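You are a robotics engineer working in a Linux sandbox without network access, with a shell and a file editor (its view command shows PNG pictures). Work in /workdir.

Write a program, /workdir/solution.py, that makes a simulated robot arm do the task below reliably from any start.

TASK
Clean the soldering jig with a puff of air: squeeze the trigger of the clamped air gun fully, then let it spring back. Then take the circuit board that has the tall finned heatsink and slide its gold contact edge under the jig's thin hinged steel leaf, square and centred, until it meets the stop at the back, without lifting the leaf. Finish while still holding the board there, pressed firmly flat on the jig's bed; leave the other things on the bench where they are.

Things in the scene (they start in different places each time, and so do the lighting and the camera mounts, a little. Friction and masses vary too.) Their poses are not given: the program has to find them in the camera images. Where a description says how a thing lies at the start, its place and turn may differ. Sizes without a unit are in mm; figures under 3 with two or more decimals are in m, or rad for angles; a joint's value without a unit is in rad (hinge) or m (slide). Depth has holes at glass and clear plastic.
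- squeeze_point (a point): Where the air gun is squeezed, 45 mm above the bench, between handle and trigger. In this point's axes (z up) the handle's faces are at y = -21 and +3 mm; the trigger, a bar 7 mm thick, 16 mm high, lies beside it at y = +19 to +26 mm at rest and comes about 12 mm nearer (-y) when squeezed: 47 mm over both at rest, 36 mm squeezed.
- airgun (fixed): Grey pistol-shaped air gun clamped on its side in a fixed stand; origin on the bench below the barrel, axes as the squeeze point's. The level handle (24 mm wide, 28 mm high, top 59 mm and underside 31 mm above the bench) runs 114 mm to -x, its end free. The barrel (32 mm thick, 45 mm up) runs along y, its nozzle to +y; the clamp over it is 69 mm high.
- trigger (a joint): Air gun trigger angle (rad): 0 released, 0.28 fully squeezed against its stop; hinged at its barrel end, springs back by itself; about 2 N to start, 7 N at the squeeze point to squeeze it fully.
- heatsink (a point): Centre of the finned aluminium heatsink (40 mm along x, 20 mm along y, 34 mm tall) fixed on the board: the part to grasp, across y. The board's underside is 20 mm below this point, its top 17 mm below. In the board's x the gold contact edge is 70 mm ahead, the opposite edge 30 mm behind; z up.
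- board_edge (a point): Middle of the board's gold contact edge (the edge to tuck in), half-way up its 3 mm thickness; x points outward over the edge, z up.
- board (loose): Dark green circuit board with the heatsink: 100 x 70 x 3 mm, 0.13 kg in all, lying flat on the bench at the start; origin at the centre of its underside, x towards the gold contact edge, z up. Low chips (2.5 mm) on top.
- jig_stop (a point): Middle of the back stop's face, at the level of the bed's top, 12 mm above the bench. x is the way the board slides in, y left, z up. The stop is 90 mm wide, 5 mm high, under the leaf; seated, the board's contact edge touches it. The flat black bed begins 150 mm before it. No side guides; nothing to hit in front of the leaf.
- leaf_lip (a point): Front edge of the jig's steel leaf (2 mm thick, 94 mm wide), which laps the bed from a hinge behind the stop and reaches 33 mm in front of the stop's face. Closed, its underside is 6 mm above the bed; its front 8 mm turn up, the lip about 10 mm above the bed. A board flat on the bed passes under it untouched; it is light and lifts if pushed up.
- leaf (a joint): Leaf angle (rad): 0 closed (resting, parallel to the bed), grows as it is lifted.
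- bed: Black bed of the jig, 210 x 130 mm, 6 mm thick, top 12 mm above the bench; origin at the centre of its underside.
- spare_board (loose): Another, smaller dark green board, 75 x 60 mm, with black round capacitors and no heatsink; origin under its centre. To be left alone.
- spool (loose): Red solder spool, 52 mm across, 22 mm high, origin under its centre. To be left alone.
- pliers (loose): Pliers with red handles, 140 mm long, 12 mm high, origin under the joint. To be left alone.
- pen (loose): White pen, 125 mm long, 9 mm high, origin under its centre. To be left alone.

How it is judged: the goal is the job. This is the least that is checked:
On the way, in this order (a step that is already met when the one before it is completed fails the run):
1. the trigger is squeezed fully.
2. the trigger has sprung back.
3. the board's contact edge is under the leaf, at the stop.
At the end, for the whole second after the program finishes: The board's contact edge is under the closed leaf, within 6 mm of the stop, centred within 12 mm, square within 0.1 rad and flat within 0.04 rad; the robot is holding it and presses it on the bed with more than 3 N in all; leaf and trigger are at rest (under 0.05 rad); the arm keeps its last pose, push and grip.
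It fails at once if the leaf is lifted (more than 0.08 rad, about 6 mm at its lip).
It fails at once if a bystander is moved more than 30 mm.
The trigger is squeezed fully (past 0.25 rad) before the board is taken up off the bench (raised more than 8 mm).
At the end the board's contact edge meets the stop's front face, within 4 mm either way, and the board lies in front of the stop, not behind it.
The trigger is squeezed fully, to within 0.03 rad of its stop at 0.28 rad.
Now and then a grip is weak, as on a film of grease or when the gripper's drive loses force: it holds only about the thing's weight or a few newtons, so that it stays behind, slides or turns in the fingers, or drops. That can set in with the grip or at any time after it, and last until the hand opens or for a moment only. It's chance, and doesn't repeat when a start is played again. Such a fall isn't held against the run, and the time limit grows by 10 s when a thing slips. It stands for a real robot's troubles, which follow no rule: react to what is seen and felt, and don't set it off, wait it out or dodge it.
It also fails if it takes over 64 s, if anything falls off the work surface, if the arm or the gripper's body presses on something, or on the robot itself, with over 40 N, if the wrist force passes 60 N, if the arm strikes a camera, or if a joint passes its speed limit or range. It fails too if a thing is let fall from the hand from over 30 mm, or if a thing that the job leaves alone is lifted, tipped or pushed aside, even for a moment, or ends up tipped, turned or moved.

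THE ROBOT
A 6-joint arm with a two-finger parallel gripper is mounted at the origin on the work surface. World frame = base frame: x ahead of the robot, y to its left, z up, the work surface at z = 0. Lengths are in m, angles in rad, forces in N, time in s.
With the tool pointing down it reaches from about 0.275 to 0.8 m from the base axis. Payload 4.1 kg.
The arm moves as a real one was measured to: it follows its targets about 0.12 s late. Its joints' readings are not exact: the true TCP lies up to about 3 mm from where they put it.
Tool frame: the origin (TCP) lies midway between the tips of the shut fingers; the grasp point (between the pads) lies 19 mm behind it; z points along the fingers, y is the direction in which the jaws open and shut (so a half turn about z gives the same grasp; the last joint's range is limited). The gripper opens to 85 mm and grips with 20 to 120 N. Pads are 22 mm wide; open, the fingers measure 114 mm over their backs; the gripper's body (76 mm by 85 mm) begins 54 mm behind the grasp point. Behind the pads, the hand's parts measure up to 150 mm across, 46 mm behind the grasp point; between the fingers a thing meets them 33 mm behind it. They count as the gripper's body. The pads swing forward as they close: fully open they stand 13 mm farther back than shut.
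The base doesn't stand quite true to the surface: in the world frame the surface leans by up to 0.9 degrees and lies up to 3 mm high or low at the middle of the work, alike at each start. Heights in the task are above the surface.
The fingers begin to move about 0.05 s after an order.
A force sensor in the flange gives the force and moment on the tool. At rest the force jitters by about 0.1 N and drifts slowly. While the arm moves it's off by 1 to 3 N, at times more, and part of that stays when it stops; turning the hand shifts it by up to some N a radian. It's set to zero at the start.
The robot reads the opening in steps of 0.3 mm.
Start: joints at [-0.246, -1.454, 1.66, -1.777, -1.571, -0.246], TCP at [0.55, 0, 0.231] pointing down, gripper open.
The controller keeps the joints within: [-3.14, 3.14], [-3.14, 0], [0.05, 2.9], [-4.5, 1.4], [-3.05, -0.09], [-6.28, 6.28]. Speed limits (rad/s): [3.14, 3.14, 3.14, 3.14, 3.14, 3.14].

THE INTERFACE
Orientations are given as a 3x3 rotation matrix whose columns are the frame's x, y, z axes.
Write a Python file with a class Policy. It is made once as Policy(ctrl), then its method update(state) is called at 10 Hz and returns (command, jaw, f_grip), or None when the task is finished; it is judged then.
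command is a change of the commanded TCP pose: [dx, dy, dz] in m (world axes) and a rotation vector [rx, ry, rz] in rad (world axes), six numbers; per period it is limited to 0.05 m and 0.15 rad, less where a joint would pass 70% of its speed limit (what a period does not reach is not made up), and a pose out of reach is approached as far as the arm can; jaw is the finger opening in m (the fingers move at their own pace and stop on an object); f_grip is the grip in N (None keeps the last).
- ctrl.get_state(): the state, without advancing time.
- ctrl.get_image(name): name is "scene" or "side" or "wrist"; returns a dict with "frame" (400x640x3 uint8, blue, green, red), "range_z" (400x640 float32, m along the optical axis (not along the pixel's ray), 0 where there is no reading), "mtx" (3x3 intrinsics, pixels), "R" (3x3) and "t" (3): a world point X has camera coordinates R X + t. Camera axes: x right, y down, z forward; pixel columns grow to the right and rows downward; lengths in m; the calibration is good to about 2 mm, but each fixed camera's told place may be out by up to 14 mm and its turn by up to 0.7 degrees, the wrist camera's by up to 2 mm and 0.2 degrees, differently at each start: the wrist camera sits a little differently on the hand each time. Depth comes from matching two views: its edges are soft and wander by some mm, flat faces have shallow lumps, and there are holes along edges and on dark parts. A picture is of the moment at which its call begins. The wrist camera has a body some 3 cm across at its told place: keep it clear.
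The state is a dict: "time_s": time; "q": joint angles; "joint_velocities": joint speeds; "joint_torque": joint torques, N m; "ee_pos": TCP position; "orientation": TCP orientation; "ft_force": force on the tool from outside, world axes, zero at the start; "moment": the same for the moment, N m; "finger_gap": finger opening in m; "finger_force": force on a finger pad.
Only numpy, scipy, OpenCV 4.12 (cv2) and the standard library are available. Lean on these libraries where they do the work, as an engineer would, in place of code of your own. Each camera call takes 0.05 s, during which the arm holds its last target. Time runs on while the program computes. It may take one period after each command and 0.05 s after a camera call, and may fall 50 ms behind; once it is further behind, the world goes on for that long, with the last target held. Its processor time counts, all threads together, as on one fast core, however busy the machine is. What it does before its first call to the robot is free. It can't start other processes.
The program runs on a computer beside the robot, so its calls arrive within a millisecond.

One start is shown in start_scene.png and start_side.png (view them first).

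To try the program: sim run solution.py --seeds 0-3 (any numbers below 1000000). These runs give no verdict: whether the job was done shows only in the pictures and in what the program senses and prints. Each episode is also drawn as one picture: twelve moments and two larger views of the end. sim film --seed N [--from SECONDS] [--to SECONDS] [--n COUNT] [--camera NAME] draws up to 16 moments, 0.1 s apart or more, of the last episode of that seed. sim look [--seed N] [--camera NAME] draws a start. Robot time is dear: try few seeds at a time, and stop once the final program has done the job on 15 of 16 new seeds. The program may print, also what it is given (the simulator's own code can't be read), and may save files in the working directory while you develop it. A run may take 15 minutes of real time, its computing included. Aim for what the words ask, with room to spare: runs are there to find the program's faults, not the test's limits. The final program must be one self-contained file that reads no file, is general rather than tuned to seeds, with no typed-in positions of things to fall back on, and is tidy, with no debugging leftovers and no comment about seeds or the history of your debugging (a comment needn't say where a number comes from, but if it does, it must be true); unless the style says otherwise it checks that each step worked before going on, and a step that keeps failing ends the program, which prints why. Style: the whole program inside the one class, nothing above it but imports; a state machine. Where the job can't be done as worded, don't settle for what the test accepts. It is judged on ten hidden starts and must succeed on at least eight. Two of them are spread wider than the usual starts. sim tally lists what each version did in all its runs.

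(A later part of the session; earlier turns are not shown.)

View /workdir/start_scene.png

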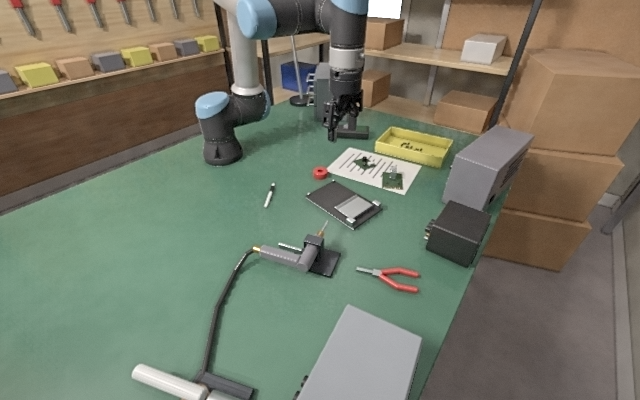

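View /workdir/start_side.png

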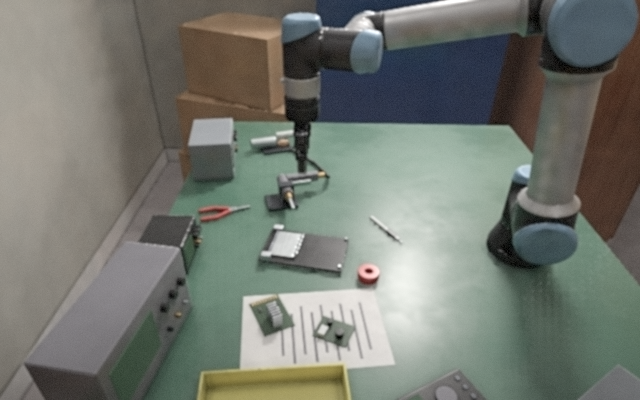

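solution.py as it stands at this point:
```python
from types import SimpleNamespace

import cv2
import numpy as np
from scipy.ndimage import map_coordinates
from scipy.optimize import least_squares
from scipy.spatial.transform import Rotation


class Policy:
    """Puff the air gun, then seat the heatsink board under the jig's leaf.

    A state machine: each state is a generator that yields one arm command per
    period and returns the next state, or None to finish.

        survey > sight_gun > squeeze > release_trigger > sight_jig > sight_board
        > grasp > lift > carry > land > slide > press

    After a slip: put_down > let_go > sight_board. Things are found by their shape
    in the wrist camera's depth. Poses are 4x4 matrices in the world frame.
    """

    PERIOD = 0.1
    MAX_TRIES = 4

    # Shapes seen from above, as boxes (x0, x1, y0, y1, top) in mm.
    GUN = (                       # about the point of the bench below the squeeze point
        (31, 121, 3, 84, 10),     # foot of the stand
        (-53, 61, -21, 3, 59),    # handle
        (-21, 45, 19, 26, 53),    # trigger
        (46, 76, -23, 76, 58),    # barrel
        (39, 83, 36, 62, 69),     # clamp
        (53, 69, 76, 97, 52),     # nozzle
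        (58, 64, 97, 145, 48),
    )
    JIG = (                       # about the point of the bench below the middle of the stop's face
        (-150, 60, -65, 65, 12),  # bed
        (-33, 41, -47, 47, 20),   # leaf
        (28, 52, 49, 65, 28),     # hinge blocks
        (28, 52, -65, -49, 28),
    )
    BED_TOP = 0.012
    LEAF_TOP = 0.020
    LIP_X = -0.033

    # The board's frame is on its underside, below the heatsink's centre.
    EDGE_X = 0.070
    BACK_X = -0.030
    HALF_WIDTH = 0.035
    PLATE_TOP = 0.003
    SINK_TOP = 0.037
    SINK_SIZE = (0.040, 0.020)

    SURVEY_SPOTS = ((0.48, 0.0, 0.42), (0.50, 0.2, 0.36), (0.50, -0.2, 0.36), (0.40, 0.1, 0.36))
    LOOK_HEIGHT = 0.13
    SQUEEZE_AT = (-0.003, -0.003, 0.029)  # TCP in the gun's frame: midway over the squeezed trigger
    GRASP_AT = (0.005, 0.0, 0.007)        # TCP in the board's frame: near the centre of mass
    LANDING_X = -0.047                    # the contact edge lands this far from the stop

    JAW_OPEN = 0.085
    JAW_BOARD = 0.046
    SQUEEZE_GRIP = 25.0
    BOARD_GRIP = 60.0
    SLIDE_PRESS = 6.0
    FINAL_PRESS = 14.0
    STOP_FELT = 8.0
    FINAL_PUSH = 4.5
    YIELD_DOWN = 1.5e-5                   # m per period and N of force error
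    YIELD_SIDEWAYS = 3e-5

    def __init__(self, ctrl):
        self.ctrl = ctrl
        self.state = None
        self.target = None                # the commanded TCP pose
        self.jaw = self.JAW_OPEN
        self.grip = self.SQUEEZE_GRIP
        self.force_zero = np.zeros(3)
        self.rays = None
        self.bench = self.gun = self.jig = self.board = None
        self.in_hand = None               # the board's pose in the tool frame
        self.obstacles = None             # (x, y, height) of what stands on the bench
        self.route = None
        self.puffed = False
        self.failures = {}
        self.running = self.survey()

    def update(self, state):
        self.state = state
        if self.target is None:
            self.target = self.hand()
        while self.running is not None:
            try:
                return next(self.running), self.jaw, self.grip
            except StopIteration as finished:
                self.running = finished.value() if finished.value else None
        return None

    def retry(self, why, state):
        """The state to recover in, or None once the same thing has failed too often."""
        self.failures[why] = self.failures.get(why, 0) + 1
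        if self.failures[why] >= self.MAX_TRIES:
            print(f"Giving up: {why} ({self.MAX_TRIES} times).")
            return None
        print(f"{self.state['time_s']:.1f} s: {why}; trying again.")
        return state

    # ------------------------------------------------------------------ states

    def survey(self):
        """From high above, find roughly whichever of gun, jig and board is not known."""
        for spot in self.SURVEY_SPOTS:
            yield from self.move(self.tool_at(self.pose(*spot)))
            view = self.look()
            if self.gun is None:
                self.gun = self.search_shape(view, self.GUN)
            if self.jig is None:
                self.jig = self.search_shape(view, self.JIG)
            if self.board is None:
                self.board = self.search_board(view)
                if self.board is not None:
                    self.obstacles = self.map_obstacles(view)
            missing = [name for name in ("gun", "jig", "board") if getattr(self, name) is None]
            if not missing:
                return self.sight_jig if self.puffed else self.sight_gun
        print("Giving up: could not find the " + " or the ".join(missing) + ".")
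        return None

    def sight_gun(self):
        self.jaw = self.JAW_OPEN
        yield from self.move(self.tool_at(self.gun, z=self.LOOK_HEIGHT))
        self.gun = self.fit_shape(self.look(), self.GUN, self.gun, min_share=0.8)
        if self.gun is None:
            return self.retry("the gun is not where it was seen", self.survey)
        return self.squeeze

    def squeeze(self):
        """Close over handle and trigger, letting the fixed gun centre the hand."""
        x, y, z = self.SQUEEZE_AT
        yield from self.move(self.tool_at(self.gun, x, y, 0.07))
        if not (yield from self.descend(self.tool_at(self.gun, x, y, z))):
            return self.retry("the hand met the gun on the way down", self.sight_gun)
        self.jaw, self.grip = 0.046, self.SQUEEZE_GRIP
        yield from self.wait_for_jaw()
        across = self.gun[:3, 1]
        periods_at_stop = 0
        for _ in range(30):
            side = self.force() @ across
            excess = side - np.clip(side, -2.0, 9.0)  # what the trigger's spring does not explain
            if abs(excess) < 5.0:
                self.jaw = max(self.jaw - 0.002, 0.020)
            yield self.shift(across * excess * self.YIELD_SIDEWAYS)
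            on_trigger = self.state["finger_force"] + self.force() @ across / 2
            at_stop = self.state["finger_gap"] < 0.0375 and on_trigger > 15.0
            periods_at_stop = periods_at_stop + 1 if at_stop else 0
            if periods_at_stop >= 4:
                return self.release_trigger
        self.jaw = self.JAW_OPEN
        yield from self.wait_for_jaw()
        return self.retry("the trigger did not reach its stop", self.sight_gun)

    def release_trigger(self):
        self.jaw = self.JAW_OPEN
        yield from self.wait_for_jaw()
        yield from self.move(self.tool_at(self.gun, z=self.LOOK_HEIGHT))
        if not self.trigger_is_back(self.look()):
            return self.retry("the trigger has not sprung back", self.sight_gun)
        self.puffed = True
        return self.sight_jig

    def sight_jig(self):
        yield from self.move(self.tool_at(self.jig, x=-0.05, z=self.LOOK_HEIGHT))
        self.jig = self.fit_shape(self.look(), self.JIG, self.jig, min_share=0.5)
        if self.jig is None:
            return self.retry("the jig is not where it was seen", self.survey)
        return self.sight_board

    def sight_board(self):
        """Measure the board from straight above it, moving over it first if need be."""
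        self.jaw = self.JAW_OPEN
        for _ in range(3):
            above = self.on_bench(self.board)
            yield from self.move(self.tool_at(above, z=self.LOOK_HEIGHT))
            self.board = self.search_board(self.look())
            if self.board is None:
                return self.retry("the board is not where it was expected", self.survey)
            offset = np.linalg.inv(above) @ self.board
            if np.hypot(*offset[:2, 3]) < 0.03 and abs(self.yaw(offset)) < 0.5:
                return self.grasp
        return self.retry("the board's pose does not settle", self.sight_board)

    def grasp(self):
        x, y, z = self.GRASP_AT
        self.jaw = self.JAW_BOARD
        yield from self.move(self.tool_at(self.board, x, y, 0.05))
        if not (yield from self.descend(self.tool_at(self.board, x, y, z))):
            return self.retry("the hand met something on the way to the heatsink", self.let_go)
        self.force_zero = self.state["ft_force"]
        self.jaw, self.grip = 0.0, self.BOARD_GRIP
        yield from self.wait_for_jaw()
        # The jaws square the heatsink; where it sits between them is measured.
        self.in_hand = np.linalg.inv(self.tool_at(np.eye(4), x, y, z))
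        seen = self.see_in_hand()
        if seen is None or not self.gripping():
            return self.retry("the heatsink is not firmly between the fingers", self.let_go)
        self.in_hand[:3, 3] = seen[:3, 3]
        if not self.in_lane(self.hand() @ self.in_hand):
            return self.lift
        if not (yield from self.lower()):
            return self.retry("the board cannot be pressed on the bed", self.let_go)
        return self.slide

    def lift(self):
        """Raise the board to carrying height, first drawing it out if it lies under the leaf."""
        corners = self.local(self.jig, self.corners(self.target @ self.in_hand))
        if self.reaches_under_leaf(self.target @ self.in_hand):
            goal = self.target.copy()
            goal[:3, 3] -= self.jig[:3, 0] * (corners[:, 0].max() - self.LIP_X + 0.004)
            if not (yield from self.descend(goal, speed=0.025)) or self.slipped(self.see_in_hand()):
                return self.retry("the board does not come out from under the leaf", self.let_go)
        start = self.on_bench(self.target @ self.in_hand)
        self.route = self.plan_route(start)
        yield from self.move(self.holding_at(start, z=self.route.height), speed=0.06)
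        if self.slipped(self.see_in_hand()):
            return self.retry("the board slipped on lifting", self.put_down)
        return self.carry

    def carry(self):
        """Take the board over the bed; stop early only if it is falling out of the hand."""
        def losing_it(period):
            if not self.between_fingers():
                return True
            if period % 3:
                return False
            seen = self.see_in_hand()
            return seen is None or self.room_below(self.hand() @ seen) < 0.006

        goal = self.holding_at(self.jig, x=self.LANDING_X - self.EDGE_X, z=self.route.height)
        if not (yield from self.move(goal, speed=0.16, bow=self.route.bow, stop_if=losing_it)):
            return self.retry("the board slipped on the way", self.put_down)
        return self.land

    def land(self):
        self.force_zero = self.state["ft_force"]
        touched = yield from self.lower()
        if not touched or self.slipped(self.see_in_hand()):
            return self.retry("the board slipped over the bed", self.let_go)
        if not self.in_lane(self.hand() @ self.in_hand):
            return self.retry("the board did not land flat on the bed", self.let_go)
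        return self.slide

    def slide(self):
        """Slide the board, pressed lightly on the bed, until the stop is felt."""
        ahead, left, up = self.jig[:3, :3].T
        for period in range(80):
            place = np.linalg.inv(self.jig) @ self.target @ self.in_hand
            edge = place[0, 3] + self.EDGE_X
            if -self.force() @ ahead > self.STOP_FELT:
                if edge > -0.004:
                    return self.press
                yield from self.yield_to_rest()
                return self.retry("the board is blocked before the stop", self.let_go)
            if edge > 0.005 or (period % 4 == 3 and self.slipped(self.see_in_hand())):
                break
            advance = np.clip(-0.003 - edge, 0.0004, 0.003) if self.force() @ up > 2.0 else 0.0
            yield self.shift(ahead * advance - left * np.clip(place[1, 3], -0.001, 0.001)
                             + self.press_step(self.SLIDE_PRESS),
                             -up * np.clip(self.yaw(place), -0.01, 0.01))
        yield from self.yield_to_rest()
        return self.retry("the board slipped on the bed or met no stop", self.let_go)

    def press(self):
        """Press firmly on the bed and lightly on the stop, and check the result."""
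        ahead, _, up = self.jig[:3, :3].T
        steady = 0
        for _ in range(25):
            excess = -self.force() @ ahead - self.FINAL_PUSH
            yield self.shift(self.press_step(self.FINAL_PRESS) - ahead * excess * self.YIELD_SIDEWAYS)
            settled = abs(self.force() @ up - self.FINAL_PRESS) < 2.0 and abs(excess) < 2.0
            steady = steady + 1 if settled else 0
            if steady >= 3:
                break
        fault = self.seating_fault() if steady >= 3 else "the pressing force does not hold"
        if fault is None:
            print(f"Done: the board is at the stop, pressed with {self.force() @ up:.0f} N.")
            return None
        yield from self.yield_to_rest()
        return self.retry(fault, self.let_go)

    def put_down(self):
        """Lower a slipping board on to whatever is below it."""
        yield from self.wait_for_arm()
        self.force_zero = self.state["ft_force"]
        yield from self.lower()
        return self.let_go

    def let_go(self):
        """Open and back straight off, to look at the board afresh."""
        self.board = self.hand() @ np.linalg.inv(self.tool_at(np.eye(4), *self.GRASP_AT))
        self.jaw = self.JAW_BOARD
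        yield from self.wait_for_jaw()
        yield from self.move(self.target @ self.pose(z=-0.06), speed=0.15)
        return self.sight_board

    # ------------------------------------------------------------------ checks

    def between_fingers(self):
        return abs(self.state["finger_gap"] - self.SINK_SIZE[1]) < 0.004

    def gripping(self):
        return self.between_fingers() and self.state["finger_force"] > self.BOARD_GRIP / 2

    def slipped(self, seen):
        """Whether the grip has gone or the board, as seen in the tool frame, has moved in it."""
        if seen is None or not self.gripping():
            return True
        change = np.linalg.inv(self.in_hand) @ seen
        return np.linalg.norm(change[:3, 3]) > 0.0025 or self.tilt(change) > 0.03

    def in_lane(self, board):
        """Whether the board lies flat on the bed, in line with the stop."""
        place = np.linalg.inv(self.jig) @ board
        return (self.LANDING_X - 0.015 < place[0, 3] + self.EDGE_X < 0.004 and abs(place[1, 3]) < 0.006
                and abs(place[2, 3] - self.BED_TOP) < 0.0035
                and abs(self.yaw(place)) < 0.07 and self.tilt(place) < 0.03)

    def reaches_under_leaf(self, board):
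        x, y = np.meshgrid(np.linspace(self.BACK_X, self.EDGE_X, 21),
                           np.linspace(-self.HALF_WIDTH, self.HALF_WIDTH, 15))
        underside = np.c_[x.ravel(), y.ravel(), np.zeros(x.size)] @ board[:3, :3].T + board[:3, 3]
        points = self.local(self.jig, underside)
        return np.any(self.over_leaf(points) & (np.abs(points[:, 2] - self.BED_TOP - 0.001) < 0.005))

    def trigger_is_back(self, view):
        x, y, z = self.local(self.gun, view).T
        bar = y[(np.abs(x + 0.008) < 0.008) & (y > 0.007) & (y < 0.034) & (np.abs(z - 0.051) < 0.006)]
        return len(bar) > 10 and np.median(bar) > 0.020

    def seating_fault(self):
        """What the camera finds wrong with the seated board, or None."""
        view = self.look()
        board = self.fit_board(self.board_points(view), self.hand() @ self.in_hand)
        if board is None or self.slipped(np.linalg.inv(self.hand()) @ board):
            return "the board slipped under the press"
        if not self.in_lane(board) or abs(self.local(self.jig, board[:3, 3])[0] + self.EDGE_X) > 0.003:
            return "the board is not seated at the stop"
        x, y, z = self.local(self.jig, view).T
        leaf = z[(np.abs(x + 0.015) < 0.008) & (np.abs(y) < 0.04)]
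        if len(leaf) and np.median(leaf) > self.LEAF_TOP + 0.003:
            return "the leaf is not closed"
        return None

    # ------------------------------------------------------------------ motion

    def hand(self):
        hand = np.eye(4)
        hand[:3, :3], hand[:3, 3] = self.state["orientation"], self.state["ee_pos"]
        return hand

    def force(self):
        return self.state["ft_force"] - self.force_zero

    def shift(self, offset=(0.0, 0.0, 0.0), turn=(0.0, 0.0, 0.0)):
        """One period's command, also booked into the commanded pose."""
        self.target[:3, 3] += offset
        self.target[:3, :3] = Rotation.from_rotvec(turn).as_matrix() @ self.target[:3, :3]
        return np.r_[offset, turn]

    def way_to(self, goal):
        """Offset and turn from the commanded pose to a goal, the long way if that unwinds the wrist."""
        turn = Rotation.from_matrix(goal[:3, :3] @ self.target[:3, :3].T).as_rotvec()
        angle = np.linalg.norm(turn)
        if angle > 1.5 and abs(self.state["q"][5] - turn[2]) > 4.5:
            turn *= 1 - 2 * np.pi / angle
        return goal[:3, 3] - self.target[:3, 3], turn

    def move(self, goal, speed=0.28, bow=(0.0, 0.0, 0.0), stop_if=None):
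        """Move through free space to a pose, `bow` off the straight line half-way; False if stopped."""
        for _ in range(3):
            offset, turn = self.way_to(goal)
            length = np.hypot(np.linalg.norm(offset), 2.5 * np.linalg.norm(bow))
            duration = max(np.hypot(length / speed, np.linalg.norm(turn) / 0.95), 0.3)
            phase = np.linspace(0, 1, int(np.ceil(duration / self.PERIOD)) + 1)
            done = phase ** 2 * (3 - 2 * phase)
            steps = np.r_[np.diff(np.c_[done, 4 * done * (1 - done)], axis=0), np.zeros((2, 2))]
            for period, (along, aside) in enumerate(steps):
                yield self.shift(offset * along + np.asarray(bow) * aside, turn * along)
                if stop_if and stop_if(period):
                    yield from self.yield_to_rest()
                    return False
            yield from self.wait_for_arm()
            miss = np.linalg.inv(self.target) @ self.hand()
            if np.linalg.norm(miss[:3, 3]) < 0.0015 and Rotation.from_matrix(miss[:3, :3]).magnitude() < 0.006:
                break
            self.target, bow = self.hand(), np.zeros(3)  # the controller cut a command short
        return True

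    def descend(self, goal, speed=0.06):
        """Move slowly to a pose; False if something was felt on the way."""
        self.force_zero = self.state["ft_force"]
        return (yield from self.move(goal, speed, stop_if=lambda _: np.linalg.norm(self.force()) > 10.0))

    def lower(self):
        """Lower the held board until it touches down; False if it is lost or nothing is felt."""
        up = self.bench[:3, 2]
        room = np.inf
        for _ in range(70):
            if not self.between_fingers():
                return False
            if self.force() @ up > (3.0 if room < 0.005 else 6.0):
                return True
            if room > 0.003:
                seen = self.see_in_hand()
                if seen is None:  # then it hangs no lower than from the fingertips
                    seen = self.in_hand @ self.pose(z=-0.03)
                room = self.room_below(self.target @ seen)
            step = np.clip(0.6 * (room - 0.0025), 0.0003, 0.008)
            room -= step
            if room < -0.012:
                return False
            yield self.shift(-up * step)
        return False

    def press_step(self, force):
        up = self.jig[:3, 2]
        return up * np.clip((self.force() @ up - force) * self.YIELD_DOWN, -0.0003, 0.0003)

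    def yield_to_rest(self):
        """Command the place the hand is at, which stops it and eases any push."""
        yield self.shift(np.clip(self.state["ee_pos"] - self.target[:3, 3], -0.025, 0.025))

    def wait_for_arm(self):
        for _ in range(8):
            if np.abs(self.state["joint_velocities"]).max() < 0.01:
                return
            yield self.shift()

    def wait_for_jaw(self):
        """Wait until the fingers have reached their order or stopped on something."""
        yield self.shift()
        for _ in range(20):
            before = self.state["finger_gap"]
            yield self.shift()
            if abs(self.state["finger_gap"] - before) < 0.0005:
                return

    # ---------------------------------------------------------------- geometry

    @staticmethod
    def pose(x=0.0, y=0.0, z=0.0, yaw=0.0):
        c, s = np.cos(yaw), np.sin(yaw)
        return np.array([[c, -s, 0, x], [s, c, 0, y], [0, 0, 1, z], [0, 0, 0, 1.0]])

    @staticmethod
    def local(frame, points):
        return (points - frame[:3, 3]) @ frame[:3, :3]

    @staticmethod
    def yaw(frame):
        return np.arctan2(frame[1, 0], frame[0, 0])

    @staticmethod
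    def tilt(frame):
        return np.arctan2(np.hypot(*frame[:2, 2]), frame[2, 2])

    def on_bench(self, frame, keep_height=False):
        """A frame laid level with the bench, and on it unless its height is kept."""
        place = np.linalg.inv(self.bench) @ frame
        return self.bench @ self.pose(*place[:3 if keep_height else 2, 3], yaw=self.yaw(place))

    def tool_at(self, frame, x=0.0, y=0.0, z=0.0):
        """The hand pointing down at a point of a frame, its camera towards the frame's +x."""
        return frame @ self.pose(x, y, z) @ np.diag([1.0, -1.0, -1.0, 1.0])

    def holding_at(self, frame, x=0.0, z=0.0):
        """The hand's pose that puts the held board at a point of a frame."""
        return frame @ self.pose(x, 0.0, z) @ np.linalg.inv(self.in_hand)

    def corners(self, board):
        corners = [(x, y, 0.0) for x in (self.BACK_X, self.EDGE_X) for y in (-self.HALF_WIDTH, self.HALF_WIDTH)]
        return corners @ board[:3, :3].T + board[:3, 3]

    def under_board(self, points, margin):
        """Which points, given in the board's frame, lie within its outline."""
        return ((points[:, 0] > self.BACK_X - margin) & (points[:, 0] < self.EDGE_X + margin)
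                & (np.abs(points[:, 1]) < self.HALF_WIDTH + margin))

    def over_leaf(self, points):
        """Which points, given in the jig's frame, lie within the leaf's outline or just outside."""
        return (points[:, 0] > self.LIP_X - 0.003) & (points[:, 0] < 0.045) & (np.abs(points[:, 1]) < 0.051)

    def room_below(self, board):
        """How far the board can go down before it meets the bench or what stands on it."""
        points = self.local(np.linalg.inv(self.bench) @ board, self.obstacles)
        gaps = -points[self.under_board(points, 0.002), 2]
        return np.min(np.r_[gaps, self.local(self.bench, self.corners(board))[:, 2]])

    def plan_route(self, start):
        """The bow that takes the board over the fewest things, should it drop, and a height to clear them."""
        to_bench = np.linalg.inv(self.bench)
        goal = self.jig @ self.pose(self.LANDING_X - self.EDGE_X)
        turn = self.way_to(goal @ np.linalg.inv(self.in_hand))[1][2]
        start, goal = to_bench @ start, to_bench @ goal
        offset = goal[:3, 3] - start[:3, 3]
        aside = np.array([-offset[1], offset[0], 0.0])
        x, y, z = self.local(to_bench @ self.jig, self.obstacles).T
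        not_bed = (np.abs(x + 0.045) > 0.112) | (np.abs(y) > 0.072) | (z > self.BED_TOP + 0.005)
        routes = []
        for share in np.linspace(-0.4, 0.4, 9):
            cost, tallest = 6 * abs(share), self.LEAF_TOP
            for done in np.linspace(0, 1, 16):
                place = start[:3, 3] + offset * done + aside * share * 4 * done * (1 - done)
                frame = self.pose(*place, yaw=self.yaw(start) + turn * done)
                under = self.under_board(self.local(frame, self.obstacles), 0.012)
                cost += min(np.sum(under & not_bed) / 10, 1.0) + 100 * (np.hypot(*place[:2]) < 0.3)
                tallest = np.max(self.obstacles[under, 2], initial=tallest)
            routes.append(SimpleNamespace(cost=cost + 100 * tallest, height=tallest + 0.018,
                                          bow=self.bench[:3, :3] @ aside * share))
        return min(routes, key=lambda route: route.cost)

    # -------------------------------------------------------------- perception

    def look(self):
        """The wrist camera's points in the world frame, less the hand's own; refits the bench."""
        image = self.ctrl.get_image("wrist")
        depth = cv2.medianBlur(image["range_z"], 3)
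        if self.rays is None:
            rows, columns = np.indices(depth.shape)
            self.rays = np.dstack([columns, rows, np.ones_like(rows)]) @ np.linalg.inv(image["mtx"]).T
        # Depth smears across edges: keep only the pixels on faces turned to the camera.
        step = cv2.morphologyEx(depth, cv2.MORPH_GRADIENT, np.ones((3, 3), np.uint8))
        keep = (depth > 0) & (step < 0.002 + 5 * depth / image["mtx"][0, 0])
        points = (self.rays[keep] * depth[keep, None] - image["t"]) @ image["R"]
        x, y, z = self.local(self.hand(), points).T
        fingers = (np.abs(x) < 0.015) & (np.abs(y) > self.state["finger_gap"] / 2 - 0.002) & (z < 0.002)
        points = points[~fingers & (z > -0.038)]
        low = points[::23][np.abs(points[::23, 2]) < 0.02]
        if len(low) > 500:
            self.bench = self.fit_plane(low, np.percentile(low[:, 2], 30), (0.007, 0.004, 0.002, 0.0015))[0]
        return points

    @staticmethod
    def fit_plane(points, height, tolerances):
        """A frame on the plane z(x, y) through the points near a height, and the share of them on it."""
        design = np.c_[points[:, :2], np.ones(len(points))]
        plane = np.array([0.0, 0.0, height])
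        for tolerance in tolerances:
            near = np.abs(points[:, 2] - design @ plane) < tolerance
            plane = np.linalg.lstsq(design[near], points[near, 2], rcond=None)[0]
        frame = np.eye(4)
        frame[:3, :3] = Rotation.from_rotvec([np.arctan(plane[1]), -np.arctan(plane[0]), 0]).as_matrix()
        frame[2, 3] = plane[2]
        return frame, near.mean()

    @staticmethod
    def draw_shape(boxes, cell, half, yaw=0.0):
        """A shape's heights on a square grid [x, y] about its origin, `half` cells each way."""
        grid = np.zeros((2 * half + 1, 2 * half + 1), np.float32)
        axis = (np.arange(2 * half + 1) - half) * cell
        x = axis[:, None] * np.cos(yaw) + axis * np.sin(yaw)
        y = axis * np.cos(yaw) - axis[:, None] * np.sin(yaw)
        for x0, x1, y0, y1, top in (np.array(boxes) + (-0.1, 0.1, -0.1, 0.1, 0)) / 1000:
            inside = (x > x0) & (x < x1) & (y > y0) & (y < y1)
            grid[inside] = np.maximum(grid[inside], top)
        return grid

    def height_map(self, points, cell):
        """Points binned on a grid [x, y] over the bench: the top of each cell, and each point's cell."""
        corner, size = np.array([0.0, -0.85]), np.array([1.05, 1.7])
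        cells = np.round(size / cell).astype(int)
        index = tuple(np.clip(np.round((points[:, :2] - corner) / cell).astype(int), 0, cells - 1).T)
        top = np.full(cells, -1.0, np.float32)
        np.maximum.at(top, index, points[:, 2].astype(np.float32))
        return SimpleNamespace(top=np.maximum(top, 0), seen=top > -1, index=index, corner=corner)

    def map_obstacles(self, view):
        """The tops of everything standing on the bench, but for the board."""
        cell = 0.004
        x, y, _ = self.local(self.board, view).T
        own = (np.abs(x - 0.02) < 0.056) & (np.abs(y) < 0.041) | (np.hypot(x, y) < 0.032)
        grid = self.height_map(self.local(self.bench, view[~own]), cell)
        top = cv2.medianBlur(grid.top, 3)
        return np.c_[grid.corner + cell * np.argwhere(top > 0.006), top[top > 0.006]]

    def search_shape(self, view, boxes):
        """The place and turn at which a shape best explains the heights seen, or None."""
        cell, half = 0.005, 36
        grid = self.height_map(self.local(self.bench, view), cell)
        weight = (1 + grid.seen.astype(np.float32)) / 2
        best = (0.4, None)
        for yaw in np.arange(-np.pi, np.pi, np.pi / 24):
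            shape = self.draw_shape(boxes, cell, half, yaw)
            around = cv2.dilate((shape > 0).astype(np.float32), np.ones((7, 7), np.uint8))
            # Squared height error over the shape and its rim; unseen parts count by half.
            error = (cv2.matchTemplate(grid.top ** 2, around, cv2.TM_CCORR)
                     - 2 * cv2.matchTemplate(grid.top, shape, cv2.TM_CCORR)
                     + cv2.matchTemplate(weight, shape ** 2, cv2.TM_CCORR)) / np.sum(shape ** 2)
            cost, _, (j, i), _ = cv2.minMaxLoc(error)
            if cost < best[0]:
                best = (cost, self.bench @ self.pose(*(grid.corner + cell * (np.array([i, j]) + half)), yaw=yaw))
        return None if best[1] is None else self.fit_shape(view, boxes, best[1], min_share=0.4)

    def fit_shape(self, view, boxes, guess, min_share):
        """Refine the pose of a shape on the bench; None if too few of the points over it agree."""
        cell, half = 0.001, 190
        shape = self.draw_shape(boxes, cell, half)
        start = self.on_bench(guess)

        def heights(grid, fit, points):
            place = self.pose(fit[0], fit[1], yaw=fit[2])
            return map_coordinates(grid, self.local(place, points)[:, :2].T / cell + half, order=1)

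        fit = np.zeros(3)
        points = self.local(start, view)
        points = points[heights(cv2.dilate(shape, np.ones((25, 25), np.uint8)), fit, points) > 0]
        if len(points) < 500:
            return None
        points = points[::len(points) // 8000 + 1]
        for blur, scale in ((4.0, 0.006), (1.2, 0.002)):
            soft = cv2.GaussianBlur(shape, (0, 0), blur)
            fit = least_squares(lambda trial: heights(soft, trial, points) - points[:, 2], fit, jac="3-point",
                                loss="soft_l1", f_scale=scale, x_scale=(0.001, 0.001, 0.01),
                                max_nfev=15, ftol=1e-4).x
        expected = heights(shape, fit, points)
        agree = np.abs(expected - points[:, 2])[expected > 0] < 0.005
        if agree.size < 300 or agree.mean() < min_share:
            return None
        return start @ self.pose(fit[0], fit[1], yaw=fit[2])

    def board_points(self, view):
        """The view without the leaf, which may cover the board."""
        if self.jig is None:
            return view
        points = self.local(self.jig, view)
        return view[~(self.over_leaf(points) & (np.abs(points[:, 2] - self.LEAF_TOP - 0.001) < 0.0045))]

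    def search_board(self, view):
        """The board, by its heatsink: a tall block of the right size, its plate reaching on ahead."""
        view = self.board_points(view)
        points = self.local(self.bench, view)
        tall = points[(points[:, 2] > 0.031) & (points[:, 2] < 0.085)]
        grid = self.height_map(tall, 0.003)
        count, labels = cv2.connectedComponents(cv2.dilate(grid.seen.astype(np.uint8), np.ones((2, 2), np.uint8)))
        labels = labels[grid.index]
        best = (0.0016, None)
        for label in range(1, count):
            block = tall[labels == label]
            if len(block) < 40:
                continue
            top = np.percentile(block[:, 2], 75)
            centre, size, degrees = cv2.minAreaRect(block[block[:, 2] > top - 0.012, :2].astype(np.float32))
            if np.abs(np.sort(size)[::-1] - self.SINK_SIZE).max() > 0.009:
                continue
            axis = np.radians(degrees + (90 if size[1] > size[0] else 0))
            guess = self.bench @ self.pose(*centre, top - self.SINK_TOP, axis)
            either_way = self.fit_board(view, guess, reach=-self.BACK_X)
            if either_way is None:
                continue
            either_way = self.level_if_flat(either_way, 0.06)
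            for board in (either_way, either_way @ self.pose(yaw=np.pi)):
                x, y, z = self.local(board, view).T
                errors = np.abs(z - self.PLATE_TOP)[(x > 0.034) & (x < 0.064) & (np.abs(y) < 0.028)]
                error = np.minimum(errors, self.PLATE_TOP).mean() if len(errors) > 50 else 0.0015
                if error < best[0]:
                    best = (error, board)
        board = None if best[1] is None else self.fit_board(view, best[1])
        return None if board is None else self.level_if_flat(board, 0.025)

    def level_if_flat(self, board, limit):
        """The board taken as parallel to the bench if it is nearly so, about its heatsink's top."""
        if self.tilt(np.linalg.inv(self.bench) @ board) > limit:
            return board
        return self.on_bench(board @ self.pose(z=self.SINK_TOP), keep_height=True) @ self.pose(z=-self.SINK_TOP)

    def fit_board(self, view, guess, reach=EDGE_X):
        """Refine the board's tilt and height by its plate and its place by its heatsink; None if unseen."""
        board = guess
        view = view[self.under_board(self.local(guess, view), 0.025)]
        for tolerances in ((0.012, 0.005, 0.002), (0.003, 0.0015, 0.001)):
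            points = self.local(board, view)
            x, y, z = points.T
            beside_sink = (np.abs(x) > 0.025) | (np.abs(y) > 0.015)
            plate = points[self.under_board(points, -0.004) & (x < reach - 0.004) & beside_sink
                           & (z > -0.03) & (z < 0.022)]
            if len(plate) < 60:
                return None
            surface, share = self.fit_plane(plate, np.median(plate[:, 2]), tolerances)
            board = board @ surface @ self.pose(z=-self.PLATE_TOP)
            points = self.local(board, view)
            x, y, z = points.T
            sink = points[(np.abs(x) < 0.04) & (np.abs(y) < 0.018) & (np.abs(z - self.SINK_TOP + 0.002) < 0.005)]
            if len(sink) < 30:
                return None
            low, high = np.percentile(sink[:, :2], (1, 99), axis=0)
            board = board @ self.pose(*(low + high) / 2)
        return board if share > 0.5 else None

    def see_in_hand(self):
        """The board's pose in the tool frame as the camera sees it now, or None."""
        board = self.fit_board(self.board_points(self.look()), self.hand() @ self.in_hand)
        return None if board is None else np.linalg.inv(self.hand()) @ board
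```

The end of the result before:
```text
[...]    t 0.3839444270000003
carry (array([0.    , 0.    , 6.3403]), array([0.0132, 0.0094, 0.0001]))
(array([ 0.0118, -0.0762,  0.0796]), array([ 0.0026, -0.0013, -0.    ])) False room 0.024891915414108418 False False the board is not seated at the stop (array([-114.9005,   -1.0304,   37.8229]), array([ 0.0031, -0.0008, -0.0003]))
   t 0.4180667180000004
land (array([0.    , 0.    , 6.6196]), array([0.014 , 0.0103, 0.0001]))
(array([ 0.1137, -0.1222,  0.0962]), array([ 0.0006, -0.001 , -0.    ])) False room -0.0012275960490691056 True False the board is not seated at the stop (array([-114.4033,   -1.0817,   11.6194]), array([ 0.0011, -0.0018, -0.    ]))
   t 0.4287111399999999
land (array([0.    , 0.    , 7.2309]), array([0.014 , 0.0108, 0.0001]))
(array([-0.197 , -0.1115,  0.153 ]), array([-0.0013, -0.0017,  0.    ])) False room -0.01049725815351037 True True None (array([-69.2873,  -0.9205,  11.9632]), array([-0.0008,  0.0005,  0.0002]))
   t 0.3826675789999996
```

```bash
cd /workdir; python3 - <<'E'
s=open('solution.py').read()
s=s.replace("room = self.room_below(self.target @ seen)\n","room = max(self.room_below(self.target @ seen), 0.0)\n")
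s=s.replace("if room < -0.012:","if room < -0.008:")
open('solution.py','w').write(s)
E
cat solution.py devtail.py > dev.py; sim run dev.py --seeds 12,14,22,25
```

```text
seed 12: ran (31.87 s, 0.57 s of it while the program computed)
  peaks (forces smoothed over 0.04 s; joint_speed as a share of its limit): {'wrist_N': 20.83, 'joint_speed': 0.36}
  printed:
    /workdir/data/run_15192949458_6996.pkl
    25.1 s: the board slipped on the bed or met no stop; trying again.
    Done: the board is at the stop, pressed with 12 N.
    survey@0.0 sight_gun@1.1 squeeze@3.5 release_trigger@6.6 sight_jig@8.0 sight_board@9.7 grasp@12.2 lift@14.3 carry@15.4 land@18.5 slide@21.0 let_go@25.1 sight_board@26.2 grasp@26.8 slide@29.1 press@29.3 None@30.5
seed 14: ran (23.87 s, 0.37 s of it while the program computed)
  peaks (forces smoothed over 0.04 s; joint_speed as a share of its limit): {'wrist_N': 19.02, 'joint_speed': 0.3}
  printed:
    /workdir/data/run_15192785068_6997.pkl
    Done: the board is at the stop, pressed with 12 N.
    survey@0.0 sight_gun@1.1 squeeze@3.3 release_trigger@6.5 sight_jig@7.9 sight_board@9.7 grasp@11.1 lift@13.2 carry@14.2 land@16.0 slide@18.5 press@21.4 None@22.5
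seed 22: ran (28.3 s, 0.4 s of it while the program computed)
  peaks (forces smoothed over 0.04 s; joint_speed as a share of its limit): {'wrist_N': 20.15, 'joint_speed': 0.33}
  printed:
    /workdir/data/run_15192882766_7000.pkl
    Done: the board is at the stop, pressed with 13 N.
    survey@0.0 sight_gun@1.1 squeeze@3.5 release_trigger@6.4 sight_jig@7.7 sight_board@9.2 grasp@12.9 lift@15.1 carry@16.0 land@20.5 slide@22.8 press@25.9 None@26.9
seed 25: ran (27.25 s, 0.4 s of it while the program computed)
  peaks (forces smoothed over 0.04 s; joint_speed as a share of its limit): {'wrist_N': 20.22, 'joint_speed': 0.48}
  printed:
    /workdir/data/run_15193218513_6998.pkl
    Done: the board is at the stop, pressed with 13 N.
    survey@0.0 sight_gun@1.1 squeeze@3.3 release_trigger@6.5 sight_jig@7.9 sight_board@9.5 grasp@12.5 lift@14.7 carry@15.6 land@19.8 slide@22.1 press@25.0 None@25.9
seed 12 drawn, picture: /workdir/pics/film_9_12.png
seed 14 drawn, picture: /workdir/pics/film_9_14.png
seed 22 drawn, picture: /workdir/pics/film_9_22.png
seed 25 drawn, picture: /workdir/pics/film_9_25.png
4 run
```

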